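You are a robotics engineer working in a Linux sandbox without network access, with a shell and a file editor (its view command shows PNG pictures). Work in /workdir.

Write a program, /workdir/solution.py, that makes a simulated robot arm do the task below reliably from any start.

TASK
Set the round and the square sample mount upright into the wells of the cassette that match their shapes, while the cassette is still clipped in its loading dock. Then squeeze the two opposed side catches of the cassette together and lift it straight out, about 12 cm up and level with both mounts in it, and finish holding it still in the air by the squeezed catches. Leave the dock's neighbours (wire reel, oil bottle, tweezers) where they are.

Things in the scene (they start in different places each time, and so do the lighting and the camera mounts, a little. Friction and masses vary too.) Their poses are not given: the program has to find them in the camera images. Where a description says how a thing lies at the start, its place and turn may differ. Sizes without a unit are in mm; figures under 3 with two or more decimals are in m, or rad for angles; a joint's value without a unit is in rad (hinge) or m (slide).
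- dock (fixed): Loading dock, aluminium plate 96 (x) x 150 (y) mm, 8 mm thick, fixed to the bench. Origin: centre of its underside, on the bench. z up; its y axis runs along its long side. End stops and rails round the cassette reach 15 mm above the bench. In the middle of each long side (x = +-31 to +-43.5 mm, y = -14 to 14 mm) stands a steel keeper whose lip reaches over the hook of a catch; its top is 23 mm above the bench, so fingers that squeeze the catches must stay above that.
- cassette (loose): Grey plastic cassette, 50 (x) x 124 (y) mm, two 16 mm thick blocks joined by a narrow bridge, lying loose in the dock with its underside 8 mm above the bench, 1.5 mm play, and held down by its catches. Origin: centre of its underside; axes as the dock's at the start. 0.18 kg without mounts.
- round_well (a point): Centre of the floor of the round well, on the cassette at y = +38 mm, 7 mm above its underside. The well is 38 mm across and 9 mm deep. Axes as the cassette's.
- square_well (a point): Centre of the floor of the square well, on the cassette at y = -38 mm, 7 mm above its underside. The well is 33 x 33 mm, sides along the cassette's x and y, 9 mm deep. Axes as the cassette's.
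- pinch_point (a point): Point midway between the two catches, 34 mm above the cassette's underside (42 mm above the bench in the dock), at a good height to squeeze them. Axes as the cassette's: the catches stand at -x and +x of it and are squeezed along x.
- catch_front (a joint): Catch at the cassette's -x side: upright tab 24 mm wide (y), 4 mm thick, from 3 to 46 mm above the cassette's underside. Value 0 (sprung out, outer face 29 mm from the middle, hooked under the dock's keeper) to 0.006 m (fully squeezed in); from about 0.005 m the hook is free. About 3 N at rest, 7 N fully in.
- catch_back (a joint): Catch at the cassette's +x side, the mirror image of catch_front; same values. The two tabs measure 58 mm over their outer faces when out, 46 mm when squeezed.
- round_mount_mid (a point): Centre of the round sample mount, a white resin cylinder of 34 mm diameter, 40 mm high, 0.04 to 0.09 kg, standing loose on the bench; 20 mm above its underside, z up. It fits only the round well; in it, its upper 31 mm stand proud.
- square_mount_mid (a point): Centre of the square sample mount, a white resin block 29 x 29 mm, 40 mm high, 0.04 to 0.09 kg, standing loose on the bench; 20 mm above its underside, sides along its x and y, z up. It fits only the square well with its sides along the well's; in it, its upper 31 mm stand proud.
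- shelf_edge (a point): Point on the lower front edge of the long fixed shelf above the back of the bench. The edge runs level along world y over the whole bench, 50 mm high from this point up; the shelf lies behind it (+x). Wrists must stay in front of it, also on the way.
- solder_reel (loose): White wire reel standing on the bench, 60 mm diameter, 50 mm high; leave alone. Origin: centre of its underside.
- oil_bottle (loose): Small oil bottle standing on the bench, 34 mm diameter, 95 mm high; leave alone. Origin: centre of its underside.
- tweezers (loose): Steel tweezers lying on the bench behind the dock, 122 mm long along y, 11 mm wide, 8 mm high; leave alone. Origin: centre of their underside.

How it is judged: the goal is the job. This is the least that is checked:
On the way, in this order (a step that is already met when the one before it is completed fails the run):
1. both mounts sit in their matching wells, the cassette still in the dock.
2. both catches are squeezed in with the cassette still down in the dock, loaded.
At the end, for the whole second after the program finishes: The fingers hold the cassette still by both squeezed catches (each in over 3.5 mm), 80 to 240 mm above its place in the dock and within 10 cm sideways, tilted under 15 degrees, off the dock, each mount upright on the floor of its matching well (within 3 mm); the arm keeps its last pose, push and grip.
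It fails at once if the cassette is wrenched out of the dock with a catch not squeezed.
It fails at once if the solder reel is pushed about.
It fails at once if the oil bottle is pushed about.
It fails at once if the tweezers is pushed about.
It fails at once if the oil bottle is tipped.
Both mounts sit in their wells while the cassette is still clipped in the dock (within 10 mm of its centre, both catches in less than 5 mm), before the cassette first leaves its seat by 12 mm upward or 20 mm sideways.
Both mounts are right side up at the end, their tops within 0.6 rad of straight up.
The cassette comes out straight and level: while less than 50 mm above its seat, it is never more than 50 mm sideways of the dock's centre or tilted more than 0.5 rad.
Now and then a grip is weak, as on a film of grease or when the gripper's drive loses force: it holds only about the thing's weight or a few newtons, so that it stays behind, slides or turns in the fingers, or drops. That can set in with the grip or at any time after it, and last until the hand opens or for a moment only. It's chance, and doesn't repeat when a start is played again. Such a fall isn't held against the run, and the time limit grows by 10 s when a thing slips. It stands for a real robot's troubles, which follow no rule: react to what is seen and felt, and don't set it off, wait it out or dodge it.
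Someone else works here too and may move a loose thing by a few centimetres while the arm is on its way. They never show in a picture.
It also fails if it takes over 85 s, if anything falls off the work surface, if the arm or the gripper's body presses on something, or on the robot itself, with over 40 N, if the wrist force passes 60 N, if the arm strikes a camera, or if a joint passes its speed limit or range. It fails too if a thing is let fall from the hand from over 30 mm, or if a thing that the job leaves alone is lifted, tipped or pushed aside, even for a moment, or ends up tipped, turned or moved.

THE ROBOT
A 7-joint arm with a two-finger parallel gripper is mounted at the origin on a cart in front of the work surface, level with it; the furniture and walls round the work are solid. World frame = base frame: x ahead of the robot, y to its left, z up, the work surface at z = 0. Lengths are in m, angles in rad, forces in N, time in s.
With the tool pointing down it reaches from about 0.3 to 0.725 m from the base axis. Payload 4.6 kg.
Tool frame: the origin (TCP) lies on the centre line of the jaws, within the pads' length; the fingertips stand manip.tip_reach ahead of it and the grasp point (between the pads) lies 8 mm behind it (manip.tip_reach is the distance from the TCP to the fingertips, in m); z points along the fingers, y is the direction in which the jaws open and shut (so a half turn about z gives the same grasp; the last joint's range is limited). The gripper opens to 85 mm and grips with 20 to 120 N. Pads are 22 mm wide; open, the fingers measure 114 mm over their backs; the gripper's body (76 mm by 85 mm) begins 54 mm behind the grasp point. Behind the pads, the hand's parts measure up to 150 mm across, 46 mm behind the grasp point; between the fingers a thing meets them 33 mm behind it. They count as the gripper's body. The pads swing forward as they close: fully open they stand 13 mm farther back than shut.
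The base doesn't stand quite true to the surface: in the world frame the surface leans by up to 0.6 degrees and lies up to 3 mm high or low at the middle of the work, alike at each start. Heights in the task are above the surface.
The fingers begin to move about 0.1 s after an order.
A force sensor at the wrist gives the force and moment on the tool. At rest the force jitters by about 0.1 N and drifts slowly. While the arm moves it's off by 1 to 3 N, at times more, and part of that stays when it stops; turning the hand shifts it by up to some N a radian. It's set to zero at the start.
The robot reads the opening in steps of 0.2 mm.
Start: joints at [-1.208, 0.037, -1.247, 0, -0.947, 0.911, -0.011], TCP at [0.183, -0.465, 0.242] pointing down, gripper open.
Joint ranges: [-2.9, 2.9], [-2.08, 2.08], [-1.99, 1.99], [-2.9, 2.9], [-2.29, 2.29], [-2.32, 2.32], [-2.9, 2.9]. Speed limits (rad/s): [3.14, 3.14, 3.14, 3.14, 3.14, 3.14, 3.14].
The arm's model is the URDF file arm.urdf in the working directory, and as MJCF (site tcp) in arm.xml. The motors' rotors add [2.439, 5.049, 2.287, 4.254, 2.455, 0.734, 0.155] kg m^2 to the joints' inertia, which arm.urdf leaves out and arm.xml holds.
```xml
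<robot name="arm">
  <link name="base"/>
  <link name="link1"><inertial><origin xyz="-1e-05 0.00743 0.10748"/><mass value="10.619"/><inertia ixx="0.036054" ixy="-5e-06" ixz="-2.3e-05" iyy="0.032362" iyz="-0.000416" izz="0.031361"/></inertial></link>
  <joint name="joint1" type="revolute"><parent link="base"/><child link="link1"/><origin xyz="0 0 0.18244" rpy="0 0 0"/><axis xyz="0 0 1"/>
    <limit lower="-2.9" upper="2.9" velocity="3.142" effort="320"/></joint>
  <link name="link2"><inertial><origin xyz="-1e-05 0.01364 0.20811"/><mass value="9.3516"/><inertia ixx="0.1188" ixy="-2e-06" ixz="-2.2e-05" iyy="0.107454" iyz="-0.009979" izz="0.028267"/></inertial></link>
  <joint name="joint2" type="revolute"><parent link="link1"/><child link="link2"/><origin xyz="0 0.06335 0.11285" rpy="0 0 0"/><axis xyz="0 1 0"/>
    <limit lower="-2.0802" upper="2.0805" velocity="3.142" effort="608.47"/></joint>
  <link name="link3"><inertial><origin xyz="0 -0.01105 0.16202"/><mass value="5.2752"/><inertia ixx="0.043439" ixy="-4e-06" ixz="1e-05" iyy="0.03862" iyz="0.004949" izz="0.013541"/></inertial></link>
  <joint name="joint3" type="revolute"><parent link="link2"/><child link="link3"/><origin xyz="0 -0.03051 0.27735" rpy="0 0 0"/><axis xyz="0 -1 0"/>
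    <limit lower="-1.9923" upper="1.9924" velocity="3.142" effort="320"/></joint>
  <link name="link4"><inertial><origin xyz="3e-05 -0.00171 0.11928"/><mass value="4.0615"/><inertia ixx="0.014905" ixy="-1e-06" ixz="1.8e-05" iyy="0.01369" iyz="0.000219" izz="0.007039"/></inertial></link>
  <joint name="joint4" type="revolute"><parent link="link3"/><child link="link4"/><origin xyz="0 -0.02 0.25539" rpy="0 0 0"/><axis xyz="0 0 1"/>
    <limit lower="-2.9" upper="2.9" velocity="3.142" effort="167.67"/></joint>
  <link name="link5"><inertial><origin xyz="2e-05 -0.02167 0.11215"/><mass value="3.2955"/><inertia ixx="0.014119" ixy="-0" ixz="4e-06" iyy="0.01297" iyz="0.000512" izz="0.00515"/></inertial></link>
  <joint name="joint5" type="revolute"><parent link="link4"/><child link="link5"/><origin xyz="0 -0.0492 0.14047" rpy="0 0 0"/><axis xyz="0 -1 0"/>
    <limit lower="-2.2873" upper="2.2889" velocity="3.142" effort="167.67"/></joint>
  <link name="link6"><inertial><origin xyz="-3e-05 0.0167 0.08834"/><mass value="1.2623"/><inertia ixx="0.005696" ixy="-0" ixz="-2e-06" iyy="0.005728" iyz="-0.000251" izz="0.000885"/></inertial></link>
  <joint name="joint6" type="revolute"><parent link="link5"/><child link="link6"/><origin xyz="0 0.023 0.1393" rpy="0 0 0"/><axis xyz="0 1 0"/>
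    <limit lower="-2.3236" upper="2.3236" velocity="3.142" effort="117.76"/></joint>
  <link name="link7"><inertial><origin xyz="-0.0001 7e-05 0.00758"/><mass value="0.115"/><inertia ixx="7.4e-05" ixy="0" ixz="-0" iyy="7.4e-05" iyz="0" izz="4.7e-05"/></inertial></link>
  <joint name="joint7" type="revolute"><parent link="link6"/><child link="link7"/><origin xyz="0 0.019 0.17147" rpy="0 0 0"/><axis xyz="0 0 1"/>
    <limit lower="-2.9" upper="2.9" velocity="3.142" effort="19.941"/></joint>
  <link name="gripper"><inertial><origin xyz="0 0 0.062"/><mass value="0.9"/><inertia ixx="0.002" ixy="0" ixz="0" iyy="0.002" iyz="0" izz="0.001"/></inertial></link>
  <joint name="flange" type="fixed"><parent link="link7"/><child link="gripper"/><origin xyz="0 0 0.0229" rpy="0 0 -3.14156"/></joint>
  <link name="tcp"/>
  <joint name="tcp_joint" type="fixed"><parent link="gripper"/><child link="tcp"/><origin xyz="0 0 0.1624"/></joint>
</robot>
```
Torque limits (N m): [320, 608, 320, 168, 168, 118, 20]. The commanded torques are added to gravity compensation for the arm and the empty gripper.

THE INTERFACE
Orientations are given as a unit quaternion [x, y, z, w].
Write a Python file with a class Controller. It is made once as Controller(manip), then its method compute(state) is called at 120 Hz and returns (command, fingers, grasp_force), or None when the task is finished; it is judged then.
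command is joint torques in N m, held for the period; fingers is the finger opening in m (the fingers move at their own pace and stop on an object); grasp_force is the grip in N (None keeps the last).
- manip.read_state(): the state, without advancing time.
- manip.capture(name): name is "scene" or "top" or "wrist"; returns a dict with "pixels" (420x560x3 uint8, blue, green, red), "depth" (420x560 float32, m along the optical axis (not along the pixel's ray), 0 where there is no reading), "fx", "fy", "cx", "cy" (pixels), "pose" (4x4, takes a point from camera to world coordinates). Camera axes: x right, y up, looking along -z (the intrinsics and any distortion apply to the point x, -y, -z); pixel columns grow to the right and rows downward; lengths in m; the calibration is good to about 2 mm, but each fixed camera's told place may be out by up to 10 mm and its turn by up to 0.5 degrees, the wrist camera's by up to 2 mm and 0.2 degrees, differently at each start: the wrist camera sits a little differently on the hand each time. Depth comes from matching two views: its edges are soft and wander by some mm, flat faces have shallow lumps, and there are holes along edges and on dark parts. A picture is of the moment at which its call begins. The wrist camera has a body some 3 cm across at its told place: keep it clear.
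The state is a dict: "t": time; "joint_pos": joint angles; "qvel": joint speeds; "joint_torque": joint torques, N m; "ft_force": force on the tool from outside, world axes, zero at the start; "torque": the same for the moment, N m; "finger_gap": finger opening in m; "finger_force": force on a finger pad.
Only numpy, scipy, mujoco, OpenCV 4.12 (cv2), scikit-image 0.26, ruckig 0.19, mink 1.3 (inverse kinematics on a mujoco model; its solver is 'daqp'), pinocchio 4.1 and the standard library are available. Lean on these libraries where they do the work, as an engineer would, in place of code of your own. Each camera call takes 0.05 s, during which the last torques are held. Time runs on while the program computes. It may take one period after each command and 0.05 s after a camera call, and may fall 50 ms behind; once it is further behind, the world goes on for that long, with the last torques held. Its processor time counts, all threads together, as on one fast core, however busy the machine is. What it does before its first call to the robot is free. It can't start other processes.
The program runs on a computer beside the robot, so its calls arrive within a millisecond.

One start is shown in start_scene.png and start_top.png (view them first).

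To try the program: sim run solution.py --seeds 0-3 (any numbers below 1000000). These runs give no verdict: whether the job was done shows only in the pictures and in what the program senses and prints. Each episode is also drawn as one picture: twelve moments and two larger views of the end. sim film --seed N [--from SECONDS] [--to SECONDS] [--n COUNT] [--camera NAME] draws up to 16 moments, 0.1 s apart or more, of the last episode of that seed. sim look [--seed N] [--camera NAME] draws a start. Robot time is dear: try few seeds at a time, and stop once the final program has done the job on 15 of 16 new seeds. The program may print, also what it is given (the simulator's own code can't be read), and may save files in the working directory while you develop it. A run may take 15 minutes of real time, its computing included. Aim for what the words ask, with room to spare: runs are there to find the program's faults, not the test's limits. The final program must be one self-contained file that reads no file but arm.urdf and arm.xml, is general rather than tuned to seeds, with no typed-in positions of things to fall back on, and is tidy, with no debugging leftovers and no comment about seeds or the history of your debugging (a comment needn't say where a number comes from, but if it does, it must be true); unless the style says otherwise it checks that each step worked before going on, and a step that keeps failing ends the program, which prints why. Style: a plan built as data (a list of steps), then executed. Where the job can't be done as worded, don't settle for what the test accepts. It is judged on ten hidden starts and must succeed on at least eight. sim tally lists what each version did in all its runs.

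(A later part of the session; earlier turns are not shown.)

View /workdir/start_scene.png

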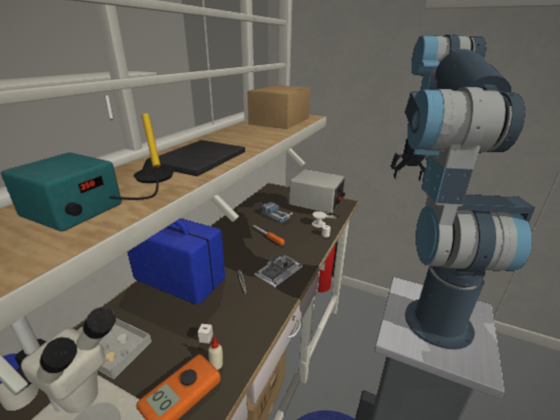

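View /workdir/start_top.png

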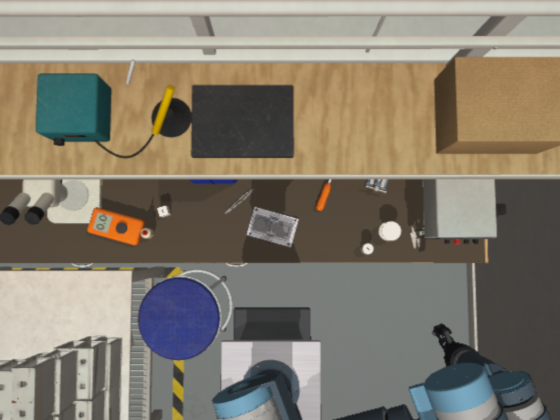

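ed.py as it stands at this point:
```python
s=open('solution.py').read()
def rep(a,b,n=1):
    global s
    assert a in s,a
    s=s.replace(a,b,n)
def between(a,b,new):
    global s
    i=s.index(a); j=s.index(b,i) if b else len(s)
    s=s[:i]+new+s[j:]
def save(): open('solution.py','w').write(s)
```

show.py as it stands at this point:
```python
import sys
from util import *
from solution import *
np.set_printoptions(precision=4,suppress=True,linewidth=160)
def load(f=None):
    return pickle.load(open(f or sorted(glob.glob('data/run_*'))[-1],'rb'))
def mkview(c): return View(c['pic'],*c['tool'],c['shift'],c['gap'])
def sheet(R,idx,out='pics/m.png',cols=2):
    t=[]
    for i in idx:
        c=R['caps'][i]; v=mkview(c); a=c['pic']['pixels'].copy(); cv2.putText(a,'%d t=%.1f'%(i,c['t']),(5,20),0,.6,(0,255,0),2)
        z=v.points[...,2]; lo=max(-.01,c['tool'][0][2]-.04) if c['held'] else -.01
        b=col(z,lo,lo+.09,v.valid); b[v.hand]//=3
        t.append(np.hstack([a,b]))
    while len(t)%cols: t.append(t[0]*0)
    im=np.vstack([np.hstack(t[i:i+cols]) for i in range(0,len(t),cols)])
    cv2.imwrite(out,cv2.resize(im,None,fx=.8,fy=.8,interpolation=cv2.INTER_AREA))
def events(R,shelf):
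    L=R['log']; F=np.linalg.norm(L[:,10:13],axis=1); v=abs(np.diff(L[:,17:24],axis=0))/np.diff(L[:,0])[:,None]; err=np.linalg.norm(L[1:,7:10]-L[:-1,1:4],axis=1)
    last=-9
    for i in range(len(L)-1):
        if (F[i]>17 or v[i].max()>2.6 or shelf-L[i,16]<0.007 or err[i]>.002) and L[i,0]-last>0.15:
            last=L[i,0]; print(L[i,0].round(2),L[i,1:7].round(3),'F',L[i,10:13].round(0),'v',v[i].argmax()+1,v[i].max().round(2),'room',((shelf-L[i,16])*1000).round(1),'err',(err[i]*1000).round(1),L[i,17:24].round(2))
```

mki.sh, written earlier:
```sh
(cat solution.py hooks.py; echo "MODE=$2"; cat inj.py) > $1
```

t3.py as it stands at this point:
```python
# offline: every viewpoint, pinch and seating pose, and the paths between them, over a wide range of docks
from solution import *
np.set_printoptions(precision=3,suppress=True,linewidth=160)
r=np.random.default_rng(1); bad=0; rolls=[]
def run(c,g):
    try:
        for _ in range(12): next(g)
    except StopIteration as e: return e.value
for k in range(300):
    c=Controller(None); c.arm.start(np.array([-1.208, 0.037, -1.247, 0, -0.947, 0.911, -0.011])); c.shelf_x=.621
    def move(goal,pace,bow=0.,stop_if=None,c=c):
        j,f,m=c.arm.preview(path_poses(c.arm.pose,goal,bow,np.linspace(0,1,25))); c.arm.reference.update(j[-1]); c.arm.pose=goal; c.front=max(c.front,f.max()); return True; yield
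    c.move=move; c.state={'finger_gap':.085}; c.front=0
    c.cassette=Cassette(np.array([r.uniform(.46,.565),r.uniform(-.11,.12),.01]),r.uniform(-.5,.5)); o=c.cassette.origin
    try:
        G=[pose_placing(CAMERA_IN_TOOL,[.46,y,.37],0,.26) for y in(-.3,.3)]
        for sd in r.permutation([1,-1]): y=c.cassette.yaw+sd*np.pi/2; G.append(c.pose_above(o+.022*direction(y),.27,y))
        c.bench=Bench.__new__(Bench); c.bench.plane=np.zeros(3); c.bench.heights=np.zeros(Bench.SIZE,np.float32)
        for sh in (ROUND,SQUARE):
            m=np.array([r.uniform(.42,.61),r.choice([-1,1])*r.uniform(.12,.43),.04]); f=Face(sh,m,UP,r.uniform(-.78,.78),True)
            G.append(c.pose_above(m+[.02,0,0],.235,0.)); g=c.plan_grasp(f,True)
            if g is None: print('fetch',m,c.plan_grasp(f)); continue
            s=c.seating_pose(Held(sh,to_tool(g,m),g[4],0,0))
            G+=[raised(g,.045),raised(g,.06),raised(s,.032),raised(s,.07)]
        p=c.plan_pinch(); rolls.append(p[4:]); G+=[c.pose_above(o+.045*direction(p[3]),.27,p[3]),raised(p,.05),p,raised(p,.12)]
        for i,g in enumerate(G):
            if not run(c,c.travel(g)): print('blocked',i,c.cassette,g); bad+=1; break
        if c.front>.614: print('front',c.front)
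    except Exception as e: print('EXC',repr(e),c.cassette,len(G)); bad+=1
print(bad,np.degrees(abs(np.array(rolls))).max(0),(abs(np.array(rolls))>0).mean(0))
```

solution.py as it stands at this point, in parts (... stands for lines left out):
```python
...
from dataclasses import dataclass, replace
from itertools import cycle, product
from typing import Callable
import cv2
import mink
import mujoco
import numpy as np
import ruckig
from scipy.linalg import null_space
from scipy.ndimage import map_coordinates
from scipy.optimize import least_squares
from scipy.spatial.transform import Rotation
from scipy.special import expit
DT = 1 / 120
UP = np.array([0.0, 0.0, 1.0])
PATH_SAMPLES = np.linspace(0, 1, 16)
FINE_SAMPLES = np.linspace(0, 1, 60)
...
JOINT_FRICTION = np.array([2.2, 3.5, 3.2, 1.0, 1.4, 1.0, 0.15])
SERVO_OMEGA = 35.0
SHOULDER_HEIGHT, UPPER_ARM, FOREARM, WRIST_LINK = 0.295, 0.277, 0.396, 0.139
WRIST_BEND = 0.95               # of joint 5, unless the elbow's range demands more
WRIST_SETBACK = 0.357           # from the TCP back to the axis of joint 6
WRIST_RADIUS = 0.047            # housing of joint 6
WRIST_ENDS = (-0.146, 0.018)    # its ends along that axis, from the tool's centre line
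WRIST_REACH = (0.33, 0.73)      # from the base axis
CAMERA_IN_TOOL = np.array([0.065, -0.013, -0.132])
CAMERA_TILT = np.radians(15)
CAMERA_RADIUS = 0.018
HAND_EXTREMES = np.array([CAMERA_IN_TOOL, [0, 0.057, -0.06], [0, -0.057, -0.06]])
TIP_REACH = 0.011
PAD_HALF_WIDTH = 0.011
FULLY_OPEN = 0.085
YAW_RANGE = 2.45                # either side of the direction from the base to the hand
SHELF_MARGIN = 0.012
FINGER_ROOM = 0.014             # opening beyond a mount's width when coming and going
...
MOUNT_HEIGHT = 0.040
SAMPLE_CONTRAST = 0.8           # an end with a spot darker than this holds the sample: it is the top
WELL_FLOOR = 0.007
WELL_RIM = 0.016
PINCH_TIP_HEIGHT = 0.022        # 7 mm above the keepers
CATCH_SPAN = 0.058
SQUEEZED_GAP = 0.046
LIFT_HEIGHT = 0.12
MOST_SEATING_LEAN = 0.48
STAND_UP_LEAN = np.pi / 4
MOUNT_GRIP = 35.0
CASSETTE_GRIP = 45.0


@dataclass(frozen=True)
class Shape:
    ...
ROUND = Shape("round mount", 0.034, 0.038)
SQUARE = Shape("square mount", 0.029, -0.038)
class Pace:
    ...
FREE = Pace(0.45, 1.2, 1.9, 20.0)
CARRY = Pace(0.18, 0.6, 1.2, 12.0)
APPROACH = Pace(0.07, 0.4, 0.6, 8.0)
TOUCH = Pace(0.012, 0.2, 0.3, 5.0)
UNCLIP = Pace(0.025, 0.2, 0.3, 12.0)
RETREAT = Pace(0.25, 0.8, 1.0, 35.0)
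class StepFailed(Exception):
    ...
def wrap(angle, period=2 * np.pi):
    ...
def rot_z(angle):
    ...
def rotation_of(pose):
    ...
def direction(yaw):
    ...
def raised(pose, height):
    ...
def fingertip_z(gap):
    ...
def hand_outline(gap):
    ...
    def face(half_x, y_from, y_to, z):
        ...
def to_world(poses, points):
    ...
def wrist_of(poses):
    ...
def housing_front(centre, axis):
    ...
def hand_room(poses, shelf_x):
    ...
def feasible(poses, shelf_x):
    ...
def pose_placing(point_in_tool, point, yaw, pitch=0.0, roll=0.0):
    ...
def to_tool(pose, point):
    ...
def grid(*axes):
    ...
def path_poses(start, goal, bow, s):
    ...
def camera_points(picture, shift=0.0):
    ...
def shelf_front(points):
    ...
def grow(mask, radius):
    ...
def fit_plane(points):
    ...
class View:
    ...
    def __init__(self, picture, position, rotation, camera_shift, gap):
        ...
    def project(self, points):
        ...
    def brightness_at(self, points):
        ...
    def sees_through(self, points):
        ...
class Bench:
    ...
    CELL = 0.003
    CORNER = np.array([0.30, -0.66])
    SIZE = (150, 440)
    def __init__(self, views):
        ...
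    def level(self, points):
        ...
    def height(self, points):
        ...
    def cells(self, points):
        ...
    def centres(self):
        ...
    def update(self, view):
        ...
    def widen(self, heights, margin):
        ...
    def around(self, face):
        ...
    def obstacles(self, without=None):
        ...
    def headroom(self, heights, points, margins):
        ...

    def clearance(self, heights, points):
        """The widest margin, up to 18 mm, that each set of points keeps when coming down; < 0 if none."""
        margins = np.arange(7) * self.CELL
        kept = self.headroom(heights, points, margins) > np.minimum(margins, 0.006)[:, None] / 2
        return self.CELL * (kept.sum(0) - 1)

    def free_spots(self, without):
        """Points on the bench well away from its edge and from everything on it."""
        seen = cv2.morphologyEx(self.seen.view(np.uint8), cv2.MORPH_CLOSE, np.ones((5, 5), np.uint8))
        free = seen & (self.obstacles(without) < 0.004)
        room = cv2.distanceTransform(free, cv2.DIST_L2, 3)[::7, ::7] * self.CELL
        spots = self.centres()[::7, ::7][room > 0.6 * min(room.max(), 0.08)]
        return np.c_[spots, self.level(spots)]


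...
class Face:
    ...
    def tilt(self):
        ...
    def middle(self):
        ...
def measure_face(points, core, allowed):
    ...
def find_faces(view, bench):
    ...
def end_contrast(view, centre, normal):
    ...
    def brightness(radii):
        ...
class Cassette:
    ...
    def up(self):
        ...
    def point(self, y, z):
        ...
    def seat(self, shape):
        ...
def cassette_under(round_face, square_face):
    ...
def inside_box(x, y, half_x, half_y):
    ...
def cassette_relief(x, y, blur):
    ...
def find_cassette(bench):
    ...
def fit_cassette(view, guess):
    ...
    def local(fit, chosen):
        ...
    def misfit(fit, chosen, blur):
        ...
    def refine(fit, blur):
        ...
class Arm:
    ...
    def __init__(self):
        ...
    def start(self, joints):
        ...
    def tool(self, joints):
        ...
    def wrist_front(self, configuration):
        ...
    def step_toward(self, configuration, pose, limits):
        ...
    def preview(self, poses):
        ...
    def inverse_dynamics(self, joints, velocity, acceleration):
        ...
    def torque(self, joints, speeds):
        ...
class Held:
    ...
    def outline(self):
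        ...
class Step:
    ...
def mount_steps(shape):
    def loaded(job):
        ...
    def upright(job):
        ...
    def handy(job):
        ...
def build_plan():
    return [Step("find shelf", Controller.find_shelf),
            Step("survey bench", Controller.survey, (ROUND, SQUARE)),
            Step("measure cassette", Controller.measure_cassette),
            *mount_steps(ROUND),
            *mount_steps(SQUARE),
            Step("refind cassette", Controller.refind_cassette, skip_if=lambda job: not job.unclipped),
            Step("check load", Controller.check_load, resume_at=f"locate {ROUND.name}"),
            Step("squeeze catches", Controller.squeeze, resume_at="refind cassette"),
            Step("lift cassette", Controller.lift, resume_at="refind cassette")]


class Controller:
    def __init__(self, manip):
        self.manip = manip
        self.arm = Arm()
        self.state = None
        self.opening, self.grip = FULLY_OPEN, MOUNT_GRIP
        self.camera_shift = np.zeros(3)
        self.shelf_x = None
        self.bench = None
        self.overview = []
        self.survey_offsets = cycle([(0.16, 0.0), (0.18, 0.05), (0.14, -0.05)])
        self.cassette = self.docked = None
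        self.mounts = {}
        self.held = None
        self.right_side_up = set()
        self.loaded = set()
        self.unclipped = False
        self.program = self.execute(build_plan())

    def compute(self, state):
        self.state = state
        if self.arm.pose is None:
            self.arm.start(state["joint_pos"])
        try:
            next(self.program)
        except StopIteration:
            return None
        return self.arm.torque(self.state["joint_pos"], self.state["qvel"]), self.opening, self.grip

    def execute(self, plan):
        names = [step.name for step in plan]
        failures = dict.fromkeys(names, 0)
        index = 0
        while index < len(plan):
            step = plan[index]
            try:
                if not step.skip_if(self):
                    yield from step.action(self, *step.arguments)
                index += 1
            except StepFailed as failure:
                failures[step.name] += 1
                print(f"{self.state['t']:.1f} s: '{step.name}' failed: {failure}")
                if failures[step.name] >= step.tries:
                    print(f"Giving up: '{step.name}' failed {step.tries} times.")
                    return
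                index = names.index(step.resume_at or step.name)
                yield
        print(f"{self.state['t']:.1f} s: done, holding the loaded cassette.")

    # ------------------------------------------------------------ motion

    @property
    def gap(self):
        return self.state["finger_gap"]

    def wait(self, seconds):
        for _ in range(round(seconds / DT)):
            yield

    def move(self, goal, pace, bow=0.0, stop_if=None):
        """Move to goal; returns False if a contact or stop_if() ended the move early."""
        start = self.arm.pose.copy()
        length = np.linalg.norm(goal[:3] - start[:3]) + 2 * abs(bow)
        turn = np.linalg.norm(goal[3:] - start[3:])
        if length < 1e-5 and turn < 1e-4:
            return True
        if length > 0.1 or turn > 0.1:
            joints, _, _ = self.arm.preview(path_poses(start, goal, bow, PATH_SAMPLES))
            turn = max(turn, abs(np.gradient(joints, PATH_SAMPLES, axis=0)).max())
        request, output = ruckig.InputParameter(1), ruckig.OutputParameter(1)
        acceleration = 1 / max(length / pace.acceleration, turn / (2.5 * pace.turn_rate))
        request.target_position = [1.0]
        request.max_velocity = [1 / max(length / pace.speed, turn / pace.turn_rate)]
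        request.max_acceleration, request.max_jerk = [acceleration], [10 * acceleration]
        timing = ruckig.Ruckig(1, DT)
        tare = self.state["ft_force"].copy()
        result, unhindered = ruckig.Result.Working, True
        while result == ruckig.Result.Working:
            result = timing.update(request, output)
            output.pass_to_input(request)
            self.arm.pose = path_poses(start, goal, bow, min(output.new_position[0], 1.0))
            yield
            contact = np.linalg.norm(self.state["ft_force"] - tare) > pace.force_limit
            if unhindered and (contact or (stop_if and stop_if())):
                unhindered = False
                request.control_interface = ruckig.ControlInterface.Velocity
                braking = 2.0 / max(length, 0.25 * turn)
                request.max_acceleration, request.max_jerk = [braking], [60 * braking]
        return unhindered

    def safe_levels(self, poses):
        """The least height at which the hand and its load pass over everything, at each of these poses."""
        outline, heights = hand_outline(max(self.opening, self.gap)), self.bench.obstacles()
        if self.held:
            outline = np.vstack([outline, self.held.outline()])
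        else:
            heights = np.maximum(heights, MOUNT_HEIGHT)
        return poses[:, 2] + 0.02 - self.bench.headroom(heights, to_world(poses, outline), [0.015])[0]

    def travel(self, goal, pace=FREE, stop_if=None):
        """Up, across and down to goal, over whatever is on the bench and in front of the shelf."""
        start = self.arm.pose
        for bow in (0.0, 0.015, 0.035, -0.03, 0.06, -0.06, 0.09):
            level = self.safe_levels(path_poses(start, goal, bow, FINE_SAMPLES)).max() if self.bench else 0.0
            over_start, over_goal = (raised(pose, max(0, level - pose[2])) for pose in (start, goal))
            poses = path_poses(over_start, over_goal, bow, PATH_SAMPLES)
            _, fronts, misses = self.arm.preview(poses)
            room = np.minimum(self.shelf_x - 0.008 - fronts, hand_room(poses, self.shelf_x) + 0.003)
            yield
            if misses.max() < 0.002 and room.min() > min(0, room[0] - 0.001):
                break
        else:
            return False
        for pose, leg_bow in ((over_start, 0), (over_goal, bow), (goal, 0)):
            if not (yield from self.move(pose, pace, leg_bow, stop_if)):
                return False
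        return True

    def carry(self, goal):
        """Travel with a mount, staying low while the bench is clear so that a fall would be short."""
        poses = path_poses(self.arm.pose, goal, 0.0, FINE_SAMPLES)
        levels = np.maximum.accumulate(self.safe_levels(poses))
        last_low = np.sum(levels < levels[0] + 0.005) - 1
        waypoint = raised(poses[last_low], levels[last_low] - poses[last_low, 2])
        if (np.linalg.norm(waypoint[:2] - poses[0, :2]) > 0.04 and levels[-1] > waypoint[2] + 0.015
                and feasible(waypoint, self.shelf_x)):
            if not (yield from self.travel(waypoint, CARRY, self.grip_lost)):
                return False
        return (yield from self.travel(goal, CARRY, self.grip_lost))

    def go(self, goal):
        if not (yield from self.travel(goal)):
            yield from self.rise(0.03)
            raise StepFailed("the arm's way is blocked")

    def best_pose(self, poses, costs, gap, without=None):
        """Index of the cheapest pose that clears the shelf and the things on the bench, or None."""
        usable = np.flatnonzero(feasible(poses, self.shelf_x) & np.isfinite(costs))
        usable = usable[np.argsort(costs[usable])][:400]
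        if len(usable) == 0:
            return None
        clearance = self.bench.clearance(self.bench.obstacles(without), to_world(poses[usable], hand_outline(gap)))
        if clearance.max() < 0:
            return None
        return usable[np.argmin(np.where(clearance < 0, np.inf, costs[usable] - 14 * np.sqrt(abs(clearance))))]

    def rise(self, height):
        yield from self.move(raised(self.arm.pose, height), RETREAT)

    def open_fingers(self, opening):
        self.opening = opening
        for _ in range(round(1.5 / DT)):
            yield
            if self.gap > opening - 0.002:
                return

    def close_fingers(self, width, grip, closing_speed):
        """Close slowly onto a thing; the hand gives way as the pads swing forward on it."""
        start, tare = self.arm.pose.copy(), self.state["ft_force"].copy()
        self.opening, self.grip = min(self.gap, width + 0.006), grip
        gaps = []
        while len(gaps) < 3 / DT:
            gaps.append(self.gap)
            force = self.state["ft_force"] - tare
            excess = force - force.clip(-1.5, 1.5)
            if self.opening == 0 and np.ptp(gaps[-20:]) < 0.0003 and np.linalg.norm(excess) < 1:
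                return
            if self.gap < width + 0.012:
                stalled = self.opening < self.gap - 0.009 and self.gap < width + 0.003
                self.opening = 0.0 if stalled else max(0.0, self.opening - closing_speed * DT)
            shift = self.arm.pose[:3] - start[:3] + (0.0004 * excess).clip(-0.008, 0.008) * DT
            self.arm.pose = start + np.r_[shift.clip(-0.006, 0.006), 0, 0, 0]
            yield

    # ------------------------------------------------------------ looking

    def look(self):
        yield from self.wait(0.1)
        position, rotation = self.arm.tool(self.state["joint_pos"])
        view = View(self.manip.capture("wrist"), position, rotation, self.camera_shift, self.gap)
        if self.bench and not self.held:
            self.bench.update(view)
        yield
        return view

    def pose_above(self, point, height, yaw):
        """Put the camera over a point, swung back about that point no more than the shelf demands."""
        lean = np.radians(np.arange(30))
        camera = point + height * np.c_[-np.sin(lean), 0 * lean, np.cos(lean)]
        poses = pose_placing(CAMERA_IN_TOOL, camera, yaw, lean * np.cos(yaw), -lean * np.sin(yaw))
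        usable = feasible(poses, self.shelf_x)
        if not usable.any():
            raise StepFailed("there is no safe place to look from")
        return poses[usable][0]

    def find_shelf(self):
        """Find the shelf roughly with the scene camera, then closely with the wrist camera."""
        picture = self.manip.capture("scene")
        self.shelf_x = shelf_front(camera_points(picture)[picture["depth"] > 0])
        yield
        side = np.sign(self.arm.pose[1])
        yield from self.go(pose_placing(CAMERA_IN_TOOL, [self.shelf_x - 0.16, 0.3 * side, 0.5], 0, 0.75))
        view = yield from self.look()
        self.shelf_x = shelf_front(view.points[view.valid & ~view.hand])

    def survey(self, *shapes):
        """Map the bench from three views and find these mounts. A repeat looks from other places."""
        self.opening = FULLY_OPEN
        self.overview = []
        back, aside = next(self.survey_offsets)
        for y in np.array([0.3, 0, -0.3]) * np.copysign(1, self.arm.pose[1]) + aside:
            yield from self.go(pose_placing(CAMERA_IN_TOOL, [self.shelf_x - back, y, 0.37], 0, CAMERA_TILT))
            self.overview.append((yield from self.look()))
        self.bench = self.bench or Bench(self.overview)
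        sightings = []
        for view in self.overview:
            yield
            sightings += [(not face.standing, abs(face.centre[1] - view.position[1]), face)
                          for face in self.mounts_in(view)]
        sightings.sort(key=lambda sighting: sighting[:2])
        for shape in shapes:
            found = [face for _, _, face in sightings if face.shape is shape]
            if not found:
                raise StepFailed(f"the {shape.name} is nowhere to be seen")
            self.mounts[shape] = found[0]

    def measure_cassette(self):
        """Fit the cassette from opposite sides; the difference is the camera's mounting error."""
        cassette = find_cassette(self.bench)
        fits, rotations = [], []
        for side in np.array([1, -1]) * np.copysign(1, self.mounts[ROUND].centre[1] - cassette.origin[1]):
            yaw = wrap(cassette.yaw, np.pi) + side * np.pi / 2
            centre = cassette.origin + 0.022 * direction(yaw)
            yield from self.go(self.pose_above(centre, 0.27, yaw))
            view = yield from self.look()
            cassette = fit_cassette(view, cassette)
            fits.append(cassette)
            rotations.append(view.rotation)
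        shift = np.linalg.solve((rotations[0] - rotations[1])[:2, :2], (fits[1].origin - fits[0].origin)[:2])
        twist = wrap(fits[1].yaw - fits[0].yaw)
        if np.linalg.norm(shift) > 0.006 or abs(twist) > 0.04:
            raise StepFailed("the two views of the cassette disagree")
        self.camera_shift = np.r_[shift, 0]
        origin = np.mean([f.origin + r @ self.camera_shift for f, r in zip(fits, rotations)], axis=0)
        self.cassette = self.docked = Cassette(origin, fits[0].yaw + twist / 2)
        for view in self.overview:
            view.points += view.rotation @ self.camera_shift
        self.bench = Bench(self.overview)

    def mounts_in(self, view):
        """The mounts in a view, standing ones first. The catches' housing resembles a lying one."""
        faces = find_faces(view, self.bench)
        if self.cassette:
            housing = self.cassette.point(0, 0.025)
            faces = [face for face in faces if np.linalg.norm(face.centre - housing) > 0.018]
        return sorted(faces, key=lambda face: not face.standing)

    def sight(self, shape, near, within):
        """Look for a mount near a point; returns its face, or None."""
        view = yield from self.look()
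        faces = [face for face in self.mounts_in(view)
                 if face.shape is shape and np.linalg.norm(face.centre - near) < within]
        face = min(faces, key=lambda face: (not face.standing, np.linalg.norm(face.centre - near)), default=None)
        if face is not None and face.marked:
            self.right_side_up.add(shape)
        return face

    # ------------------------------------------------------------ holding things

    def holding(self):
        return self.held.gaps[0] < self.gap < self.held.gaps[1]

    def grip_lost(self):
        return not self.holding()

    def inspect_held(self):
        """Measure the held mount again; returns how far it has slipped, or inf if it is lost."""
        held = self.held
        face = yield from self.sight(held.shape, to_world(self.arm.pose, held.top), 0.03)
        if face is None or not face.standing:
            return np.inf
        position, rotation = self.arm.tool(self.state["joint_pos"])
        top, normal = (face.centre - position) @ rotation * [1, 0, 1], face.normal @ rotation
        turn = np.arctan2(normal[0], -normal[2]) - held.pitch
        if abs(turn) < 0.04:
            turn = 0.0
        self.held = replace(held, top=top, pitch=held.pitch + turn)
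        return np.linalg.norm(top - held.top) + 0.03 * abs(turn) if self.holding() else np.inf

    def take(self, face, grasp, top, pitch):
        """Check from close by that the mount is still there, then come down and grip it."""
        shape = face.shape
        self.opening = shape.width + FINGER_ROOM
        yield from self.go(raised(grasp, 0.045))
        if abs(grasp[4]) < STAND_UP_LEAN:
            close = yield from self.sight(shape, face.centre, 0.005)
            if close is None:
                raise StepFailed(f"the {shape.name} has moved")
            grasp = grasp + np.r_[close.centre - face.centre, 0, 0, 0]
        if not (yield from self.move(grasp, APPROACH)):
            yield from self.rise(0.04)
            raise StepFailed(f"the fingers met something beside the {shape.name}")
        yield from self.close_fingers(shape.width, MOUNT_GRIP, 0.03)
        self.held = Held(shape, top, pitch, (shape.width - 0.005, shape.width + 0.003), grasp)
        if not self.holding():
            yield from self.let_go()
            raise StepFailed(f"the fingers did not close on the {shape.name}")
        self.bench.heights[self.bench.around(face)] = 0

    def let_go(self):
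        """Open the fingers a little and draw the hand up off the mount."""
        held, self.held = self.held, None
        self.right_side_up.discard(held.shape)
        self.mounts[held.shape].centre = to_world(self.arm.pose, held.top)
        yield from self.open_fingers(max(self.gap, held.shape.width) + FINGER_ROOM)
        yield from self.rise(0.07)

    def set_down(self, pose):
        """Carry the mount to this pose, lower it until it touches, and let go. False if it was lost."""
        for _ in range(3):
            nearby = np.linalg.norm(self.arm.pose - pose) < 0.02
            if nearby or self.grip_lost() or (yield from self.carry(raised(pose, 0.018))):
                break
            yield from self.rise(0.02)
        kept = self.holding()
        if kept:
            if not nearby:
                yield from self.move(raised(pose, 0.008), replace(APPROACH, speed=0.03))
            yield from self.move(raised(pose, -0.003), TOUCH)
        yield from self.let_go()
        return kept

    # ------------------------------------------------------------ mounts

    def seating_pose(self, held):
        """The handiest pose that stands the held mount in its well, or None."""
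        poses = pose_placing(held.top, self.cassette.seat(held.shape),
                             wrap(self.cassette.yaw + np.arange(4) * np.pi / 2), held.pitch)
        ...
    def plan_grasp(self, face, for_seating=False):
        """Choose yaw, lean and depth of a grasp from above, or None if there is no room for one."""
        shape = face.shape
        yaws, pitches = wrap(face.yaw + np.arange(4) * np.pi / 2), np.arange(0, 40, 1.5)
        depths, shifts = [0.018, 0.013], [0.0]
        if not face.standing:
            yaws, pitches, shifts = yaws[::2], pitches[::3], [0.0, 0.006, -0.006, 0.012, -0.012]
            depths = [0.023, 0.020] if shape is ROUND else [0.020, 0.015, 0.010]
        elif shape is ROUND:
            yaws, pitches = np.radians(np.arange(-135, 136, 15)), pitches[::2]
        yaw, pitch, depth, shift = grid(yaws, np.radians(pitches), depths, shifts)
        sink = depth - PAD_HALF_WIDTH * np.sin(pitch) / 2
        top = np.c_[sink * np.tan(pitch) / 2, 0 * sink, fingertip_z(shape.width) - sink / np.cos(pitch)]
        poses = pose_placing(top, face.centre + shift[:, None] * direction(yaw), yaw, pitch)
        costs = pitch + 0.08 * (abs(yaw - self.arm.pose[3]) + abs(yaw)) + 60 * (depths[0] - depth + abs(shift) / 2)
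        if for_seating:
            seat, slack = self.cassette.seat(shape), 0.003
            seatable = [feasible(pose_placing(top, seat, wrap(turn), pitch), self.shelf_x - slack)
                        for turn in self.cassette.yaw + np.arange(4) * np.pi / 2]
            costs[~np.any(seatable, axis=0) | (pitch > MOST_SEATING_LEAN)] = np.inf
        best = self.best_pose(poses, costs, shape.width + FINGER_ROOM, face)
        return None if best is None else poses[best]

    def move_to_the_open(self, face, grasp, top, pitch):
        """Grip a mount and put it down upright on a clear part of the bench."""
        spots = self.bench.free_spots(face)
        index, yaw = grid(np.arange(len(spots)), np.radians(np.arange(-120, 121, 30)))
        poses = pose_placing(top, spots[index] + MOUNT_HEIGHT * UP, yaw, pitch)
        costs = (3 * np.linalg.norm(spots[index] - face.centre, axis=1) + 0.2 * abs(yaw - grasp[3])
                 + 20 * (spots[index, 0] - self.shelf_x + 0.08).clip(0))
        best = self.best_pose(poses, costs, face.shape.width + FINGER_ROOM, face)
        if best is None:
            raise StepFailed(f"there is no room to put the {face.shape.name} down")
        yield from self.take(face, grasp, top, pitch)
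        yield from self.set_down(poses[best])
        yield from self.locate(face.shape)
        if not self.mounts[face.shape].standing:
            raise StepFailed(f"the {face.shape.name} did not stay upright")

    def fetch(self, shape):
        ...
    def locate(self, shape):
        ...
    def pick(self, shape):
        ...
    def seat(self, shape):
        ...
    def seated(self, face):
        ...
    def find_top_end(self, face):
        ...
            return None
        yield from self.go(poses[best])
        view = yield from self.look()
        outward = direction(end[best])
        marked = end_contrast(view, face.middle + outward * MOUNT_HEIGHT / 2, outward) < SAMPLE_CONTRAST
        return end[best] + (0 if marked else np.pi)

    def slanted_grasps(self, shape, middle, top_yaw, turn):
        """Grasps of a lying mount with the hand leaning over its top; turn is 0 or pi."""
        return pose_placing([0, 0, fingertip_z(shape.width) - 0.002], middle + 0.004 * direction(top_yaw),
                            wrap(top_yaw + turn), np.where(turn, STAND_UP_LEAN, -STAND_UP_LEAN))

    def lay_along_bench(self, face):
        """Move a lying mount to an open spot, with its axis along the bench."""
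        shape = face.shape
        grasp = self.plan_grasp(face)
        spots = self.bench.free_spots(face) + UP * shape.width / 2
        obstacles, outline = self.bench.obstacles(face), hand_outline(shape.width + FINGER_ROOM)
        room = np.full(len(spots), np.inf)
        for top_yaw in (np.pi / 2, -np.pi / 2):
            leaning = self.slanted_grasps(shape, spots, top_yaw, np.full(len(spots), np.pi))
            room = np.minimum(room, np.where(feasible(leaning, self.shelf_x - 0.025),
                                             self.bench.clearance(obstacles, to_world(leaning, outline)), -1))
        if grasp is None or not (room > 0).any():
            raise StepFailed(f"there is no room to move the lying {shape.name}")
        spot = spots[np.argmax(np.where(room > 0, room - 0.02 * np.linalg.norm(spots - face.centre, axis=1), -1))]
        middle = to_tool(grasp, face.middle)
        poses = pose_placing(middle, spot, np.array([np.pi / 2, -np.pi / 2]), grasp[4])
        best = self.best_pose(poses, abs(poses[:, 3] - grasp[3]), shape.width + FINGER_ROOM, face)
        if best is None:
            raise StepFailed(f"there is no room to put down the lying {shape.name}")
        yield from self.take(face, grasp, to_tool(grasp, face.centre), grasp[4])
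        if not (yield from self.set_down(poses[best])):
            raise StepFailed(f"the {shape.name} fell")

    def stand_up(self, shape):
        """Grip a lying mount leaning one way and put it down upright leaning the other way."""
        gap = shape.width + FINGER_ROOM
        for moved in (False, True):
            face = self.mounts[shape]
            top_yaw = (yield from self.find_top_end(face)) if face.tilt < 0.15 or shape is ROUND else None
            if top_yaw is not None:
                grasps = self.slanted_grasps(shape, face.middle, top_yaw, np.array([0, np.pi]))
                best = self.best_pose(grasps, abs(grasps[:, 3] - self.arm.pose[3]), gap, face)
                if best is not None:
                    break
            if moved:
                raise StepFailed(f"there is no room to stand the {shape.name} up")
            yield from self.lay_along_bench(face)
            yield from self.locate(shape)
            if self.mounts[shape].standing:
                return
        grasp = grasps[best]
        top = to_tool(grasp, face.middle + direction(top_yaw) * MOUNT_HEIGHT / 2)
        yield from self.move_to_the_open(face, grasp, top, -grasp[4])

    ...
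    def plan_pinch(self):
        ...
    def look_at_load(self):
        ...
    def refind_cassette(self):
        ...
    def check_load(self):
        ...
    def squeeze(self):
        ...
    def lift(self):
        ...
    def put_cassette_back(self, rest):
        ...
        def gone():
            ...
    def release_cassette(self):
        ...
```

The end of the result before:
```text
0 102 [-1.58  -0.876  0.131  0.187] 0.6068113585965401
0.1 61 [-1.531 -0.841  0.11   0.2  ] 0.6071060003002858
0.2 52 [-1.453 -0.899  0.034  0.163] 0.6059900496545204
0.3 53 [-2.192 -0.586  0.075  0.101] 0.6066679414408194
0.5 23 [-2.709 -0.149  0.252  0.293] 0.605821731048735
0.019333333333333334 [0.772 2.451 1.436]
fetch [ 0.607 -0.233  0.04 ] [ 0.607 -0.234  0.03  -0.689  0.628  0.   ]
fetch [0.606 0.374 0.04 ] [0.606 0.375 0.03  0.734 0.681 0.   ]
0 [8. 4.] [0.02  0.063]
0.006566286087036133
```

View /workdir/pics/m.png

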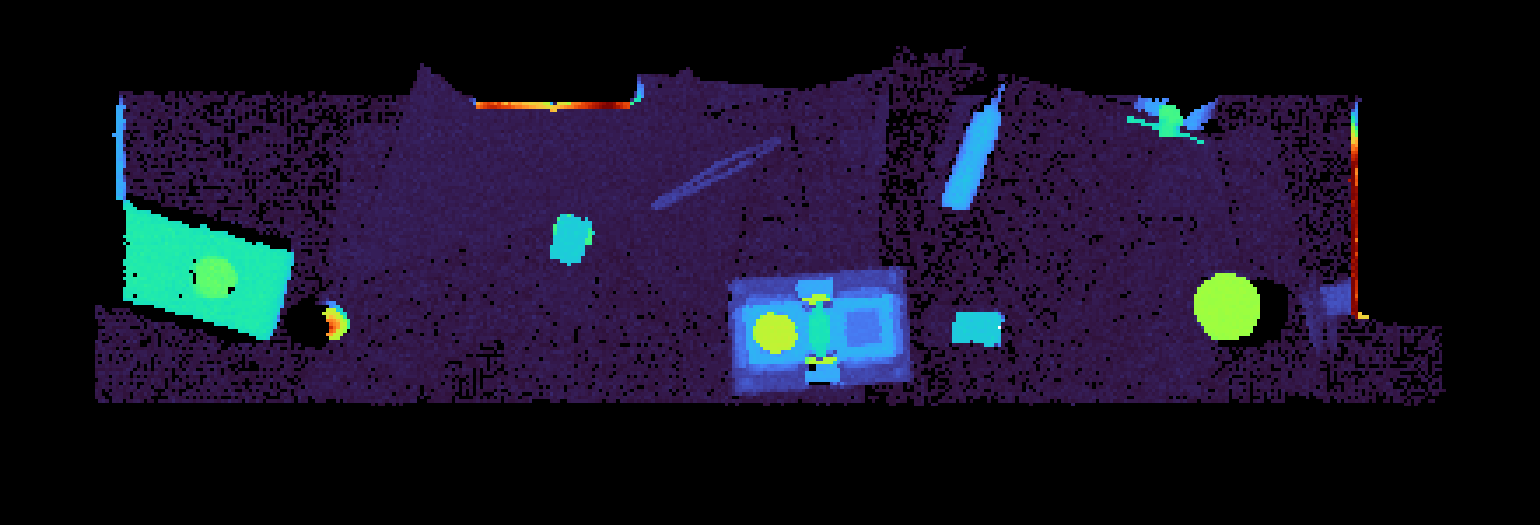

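```bash
cd /workdir; python - <<'E'
from ed import *
rep("STAND_UP_LEAN = np.pi / 4","STAND_UP_LEANS = np.radians([45, 30])")
between("    def slanted_grasps","    def lay_along_bench",'''    def slanted_grasps(self, shape, middle, top_yaw, pitch):
        """Grasps of a lying mount with the hand leaning over its top, camera up or camera down."""
        return pose_placing([0, 0, fingertip_z(shape.width) - 0.002], middle + 0.004 * direction(top_yaw),
                            wrap(top_yaw + np.pi * (pitch > 0)), pitch)

''')
rep("np.full(len(spots), np.pi))","np.full(len(spots), STAND_UP_LEANS.min()))")
rep('''                grasps = self.slanted_grasps(shape, face.middle, top_yaw, np.array([0, np.pi]))
                best = self.best_pose(grasps, abs(grasps[:, 3] - self.arm.pose[3]), gap, face)''','''                grasps = self.slanted_grasps(shape, face.middle, top_yaw, np.r_[STAND_UP_LEANS, -STAND_UP_LEANS])
                costs = 0.2 * abs(grasps[:, 3] - self.arm.pose[3]) - 2 * abs(grasps[:, 4])
                best = self.best_pose(grasps, costs, gap, face)''')
rep("self.move_to_the_open(face, grasp, top, -grasp[4])","self.move_to_the_open(face, grasp, top, grasp[4] - np.copysign(np.pi / 2, grasp[4]))")
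rep("        if abs(grasp[4]) < STAND_UP_LEAN:\n","        if pitch == grasp[4]:       # a slanted grasp has no good view of the mount\n")
rep("yaw, pitch)\n        costs = (3 * np.linalg.norm(spots[index] - face.centre, axis=1) + 0.2 * abs(yaw - grasp[3])","yaw, pitch)\n        costs = (3 * np.linalg.norm(spots[index] - face.centre, axis=1) + 0.2 * abs(yaw - grasp[3])")
between("    def set_down","    # ------------------------------------------------------------ mounts",'''    def set_down(self, pose):
        """Put the mount down at this pose, or else where it came from. False if it was lost."""
        for place in (pose, pose, self.held.home):
            nearby = np.linalg.norm(self.arm.pose - place) < 0.02
            if nearby or self.grip_lost() or (yield from self.carry(raised(place, 0.018))):
                break
            yield from self.rise(0.02)
        else:
            place = raised(self.arm.pose, place[2] - self.arm.pose[2])
        kept = self.holding()
        if kept and (nearby or (yield from self.move(raised(place, 0.008), replace(APPROACH, speed=0.03)))):
            yield from self.move(raised(place, -0.003), TOUCH)
        yield from self.let_go()
        return kept

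''')
save()
E
tail -n 11 inj1.py > extra.py; sh mki.sh inj1.py "dict(topple='square',yaw=-0.3)"; cat extra.py >> inj1.py; head -3 extra.py; sim run inj1.py --seeds 3
```

```text
_E=Controller
class Controller(_E):
    def find_top_end(s,f):
seed 3: stopped at 53.48 s: the arm or the gripper's body pressed on something with over 40 N (arm wrist1 on power_supply_c0) (53.48 s, 0.11 s of it while the program computed)
  peaks (forces smoothed over 0.04 s; joint_speed as a share of its limit): {'wrist_N': 12.42, 'joint_speed': 0.6}; upsets: ['round_mount was moved 25 mm at 2.4 s']
  printed:
      11.1 round mount  [ 1.1 -0.6 -1.6] 0.002 
      11.1 grasp [ 0.5495 -0.2478  0.0355  0.      0.      0.    ] [0.018]
      11.1 grasp [ 0.5495 -0.2478  0.0355  0.      0.      0.    ] [0.018]
      11.9 round mount  [0.9 0.7 0.2] 0.005 
      14.2 round mount held [-0.2 -0.4 -0.4] 0.008 
      18.2 round mount held [ 0.2 -0.3  0.1] 0.009 
      21.1 round mount  [ 0.3  0.1 -0. ] 0.005 
      22.1 square mount  [ 0.9 -0.7 -1.8] 0.009 
      22.1 grasp [0.5513 0.1701 0.0351 0.33   0.1047 0.    ] [0.018]
      22.1 grasp [0.5513 0.1701 0.0351 0.33   0.1047 0.    ] [0.018]
      22.9 square mount  [0.5 0.  0.3] 0.009 
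      25.1 square mount held [ 0.4 -0.6 -0.3] 0.006 
    INJECT topple 32.3333
      32.5 square mount held None None None
    33.4 s: 'seat square mount' failed: the square mount fell
      35.1 square mount  [ -7.5   1.9 -12.8] 0.007 LYING -0.33
      35.1 grasp [ 0.5447  0.1722  0.0222 -0.3255  0.1571  0.    ] [0.018]
      36.0 square mount  [0.5 0.1 0.2] 0.006 LYING -0.27
      46.7 square mount  [ -0.4  -0.5 -12.8] 0.008 LYING 1.53
seed 3 drawn, picture: /workdir/pics/film_25_3.png
1 run
```

```bash
cd /workdir; python - <<'E'
from ed import *
rep('''    def free_spots(''','''    def wrist_is_clear(self, poses, fixtures):
        """Whether the wrist keeps off the mapped things and off these tall points beyond the map's sight."""
        heights = self.obstacles()
        np.maximum.at(heights, self.cells(fixtures), self.height(fixtures).astype(np.float32))
        centre, axis, _ = wrist_of(poses)
        spine = [centre + along * axis for along in np.linspace(*WRIST_ENDS, 5)]
        spine += [centre + share * (poses[:, :3] - centre) for share in (0.15, 0.3, 0.45)]
        keep = WRIST_RADIUS + 0.025
        return self.headroom(heights, np.stack(spine, 1), [keep])[0] > keep

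    def free_spots(''')
rep('''        usable = usable[np.argsort(costs[usable])][:400]
        if len(usable) == 0:''','''        if len(usable):
            usable = usable[self.bench.wrist_is_clear(poses[usable], self.fixtures)]
        usable = usable[np.argsort(costs[usable])][:400]
        if len(usable) == 0:''')
rep('''            room = np.minimum(room, np.where(feasible(leaning, self.shelf_x - 0.025),
                                             self.bench.clearance(obstacles, to_world(leaning, outline)), -1))''','''            usable = feasible(leaning, self.shelf_x - 0.025) & self.bench.wrist_is_clear(leaning, self.fixtures)
            room = np.minimum(room, np.where(usable, self.bench.clearance(obstacles, to_world(leaning, outline)), -1))''')
rep('''    def survey(self''','''    def find_fixtures(self):
        """Note what stands tall on the bench; the wrist camera only gets to see the foot of it."""
        picture = self.manip.capture("top")
        points = camera_points(picture)[picture["depth"] > 0]
        x, _, z = points.T
        self.fixtures = points[(x > 0.38) & (x < self.shelf_x - 0.03) & (z > 0.11) & (z < 0.5)]
        yield

    def survey(self''')
between("    def find_shelf","    def find_fixtures",'''    def find_shelf(self):
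        picture = self.manip.capture("scene")
        self.shelf_x = shelf_front(camera_points(picture)[picture["depth"] > 0])
        yield

    def measure_shelf(self):
        side = np.copysign(1, self.arm.pose[1])
        yield from self.go(pose_placing(CAMERA_IN_TOOL, [self.shelf_x - 0.16, 0.3 * side, 0.5], 0, 0.75))
        view = yield from self.look()
        self.shelf_x = shelf_front(view.points[view.valid & ~view.hand])

''')
rep('''            Step("survey bench"''','''            Step("find fixtures", Controller.find_fixtures),
            Step("measure shelf", Controller.measure_shelf),
            Step("survey bench"''')
rep("        self.shelf_x = None\n","        self.shelf_x = None\n        self.fixtures = None\n")
save()
E
python - <<'E'
from show import *
for f in sorted(glob.glob('data/cap_*')):
    p=pickle.load(open(f,'rb'))['top']; P=camera_points(p)[p['depth']>0]; x,y,z=P.T; F=P[(x>.38)&(x<.635-.03)&(z>.11)&(z<.5)]
    print(len(F),F[(F[:,1]>-.47)&(F[:,1]<.55)])
E
sed -i "s/c.move=move;/c.move=move; c.fixtures=np.array([[x,y,.14] for x in np.arange(.47,.6,.01) for y in np.arange(-.66,-.484,.01)]);/" t3.py; python t3.py | tail
sh mki.sh inj1.py "dict(topple='square',yaw=-0.3)"; cat extra.py >> inj1.py; sim run inj1.py --seeds 3
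```

```text
3295 []
3827 []
3310 []
fetch [ 0.607 -0.233  0.04 ] [ 0.607 -0.234  0.03  -0.689  0.628  0.   ]
fetch [0.606 0.374 0.04 ] [0.606 0.375 0.03  0.734 0.681 0.   ]
0 [8. 4.] [0.02  0.063]
seed 3: ran (77.07 s, 0.23 s of it while the program computed)
  peaks (forces smoothed over 0.04 s; joint_speed as a share of its limit): {'wrist_N': 16.25, 'joint_speed': 0.66}; upsets: ['round_mount was moved 25 mm at 2.5 s']
  printed:
      11.1 round mount  [ 1.3  0.7 -1.7] 0.001 
      11.1 grasp [ 0.55   -0.2472  0.0355  0.      0.      0.    ] [0.018]
      11.1 grasp [ 0.55   -0.2472  0.0355  0.      0.      0.    ] [0.018]
      12.0 round mount  [ 0.7 -0.1  0.3] 0.005 
      14.3 round mount held [-0.2 -0.2 -0.3] 0.008 
      18.3 round mount held [ 0.4 -0.3  0.1] 0.008 
      21.2 round mount  [-0.  -0.1 -0. ] 0.009 
      22.2 square mount  [ 0.4 -0.6 -1.9] 0.003 
      22.2 grasp [0.551  0.1699 0.0352 0.3357 0.1047 0.    ] [0.018]
      22.2 grasp [0.551  0.1699 0.0352 0.3357 0.1047 0.    ] [0.018]
      23.1 square mount  [1.  0.7 0.3] 0.01 
      25.3 square mount held [ 0.2 -0.7 -0.3] 0.007 
    INJECT topple 32.5083
      32.7 square mount held None None None
    33.6 s: 'seat square mount' failed: the square mount fell
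      35.3 square mount  [ -6.6   1.6 -12.9] 0.005 LYING -0.25
      35.3 grasp [ 0.5456  0.1722  0.0222 -0.2499  0.1571  0.    ] [0.018]
      36.2 square mount  [-0.5  0.4  0.2] 0.005 LYING -0.28
      47.0 square mount  [ -0.6  -0.8 -12.8] 0.006 LYING 1.50
      59.0 square mount  [ 0.7  0.3 -1.8] 0.004 
      59.0 grasp [ 0.4912 -0.1752  0.0353 -0.5073  0.      0.    ] [0.018]
      59.0 grasp [ 0.4912 -0.1752  0.0353 -0.5073  0.      0.    ] [0.018]
      60.0 square mount  [ 0.  -0.1  0.3] 0.006 
      62.2 square mount held [-0.3 -1.  -0.3] 0.004 
      64.7 square mount held [-0.  -0.8  0.1] 0.013 
      67.5 square mount  [0.5 0.1 0.3] 0.006 
    pinch [ 0.4674 -0.0416  0.0387  1.6457  0.     -0.07  ]
    pinch [ 0.4674 -0.0416  0.0387  1.6457  0.     -0.07  ]
      72.5 round mount held [ 0.6 -0.3  0.4] 0.008 
      73.2 round mount held [ 0.3  0.3 -0.2] 0.014 
      74.2 round mount held [ 0.5 -0.2 -0.2] 0.012 
      75.3 round mount held [ 0.4 -0.1 -0.1] 0.012 
      75.8 round mount held [0.4 0.1 0. ] 0.013 
    75.8 s: done, holding the loaded cassette.
    shelf 0.6218 min room mm 18.7 shift [ 0.4183 -0.3165  0.    ] Cassette(origin=array([ 0.467 , -0.0416,  0.0108]), yaw=np.float64(0.07494747506045996), dip=0.0, bank=0.0)
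    data/run_1799224951_711.pkl
seed 3 drawn, picture: /workdir/pics/film_26_3.png
1 run
```

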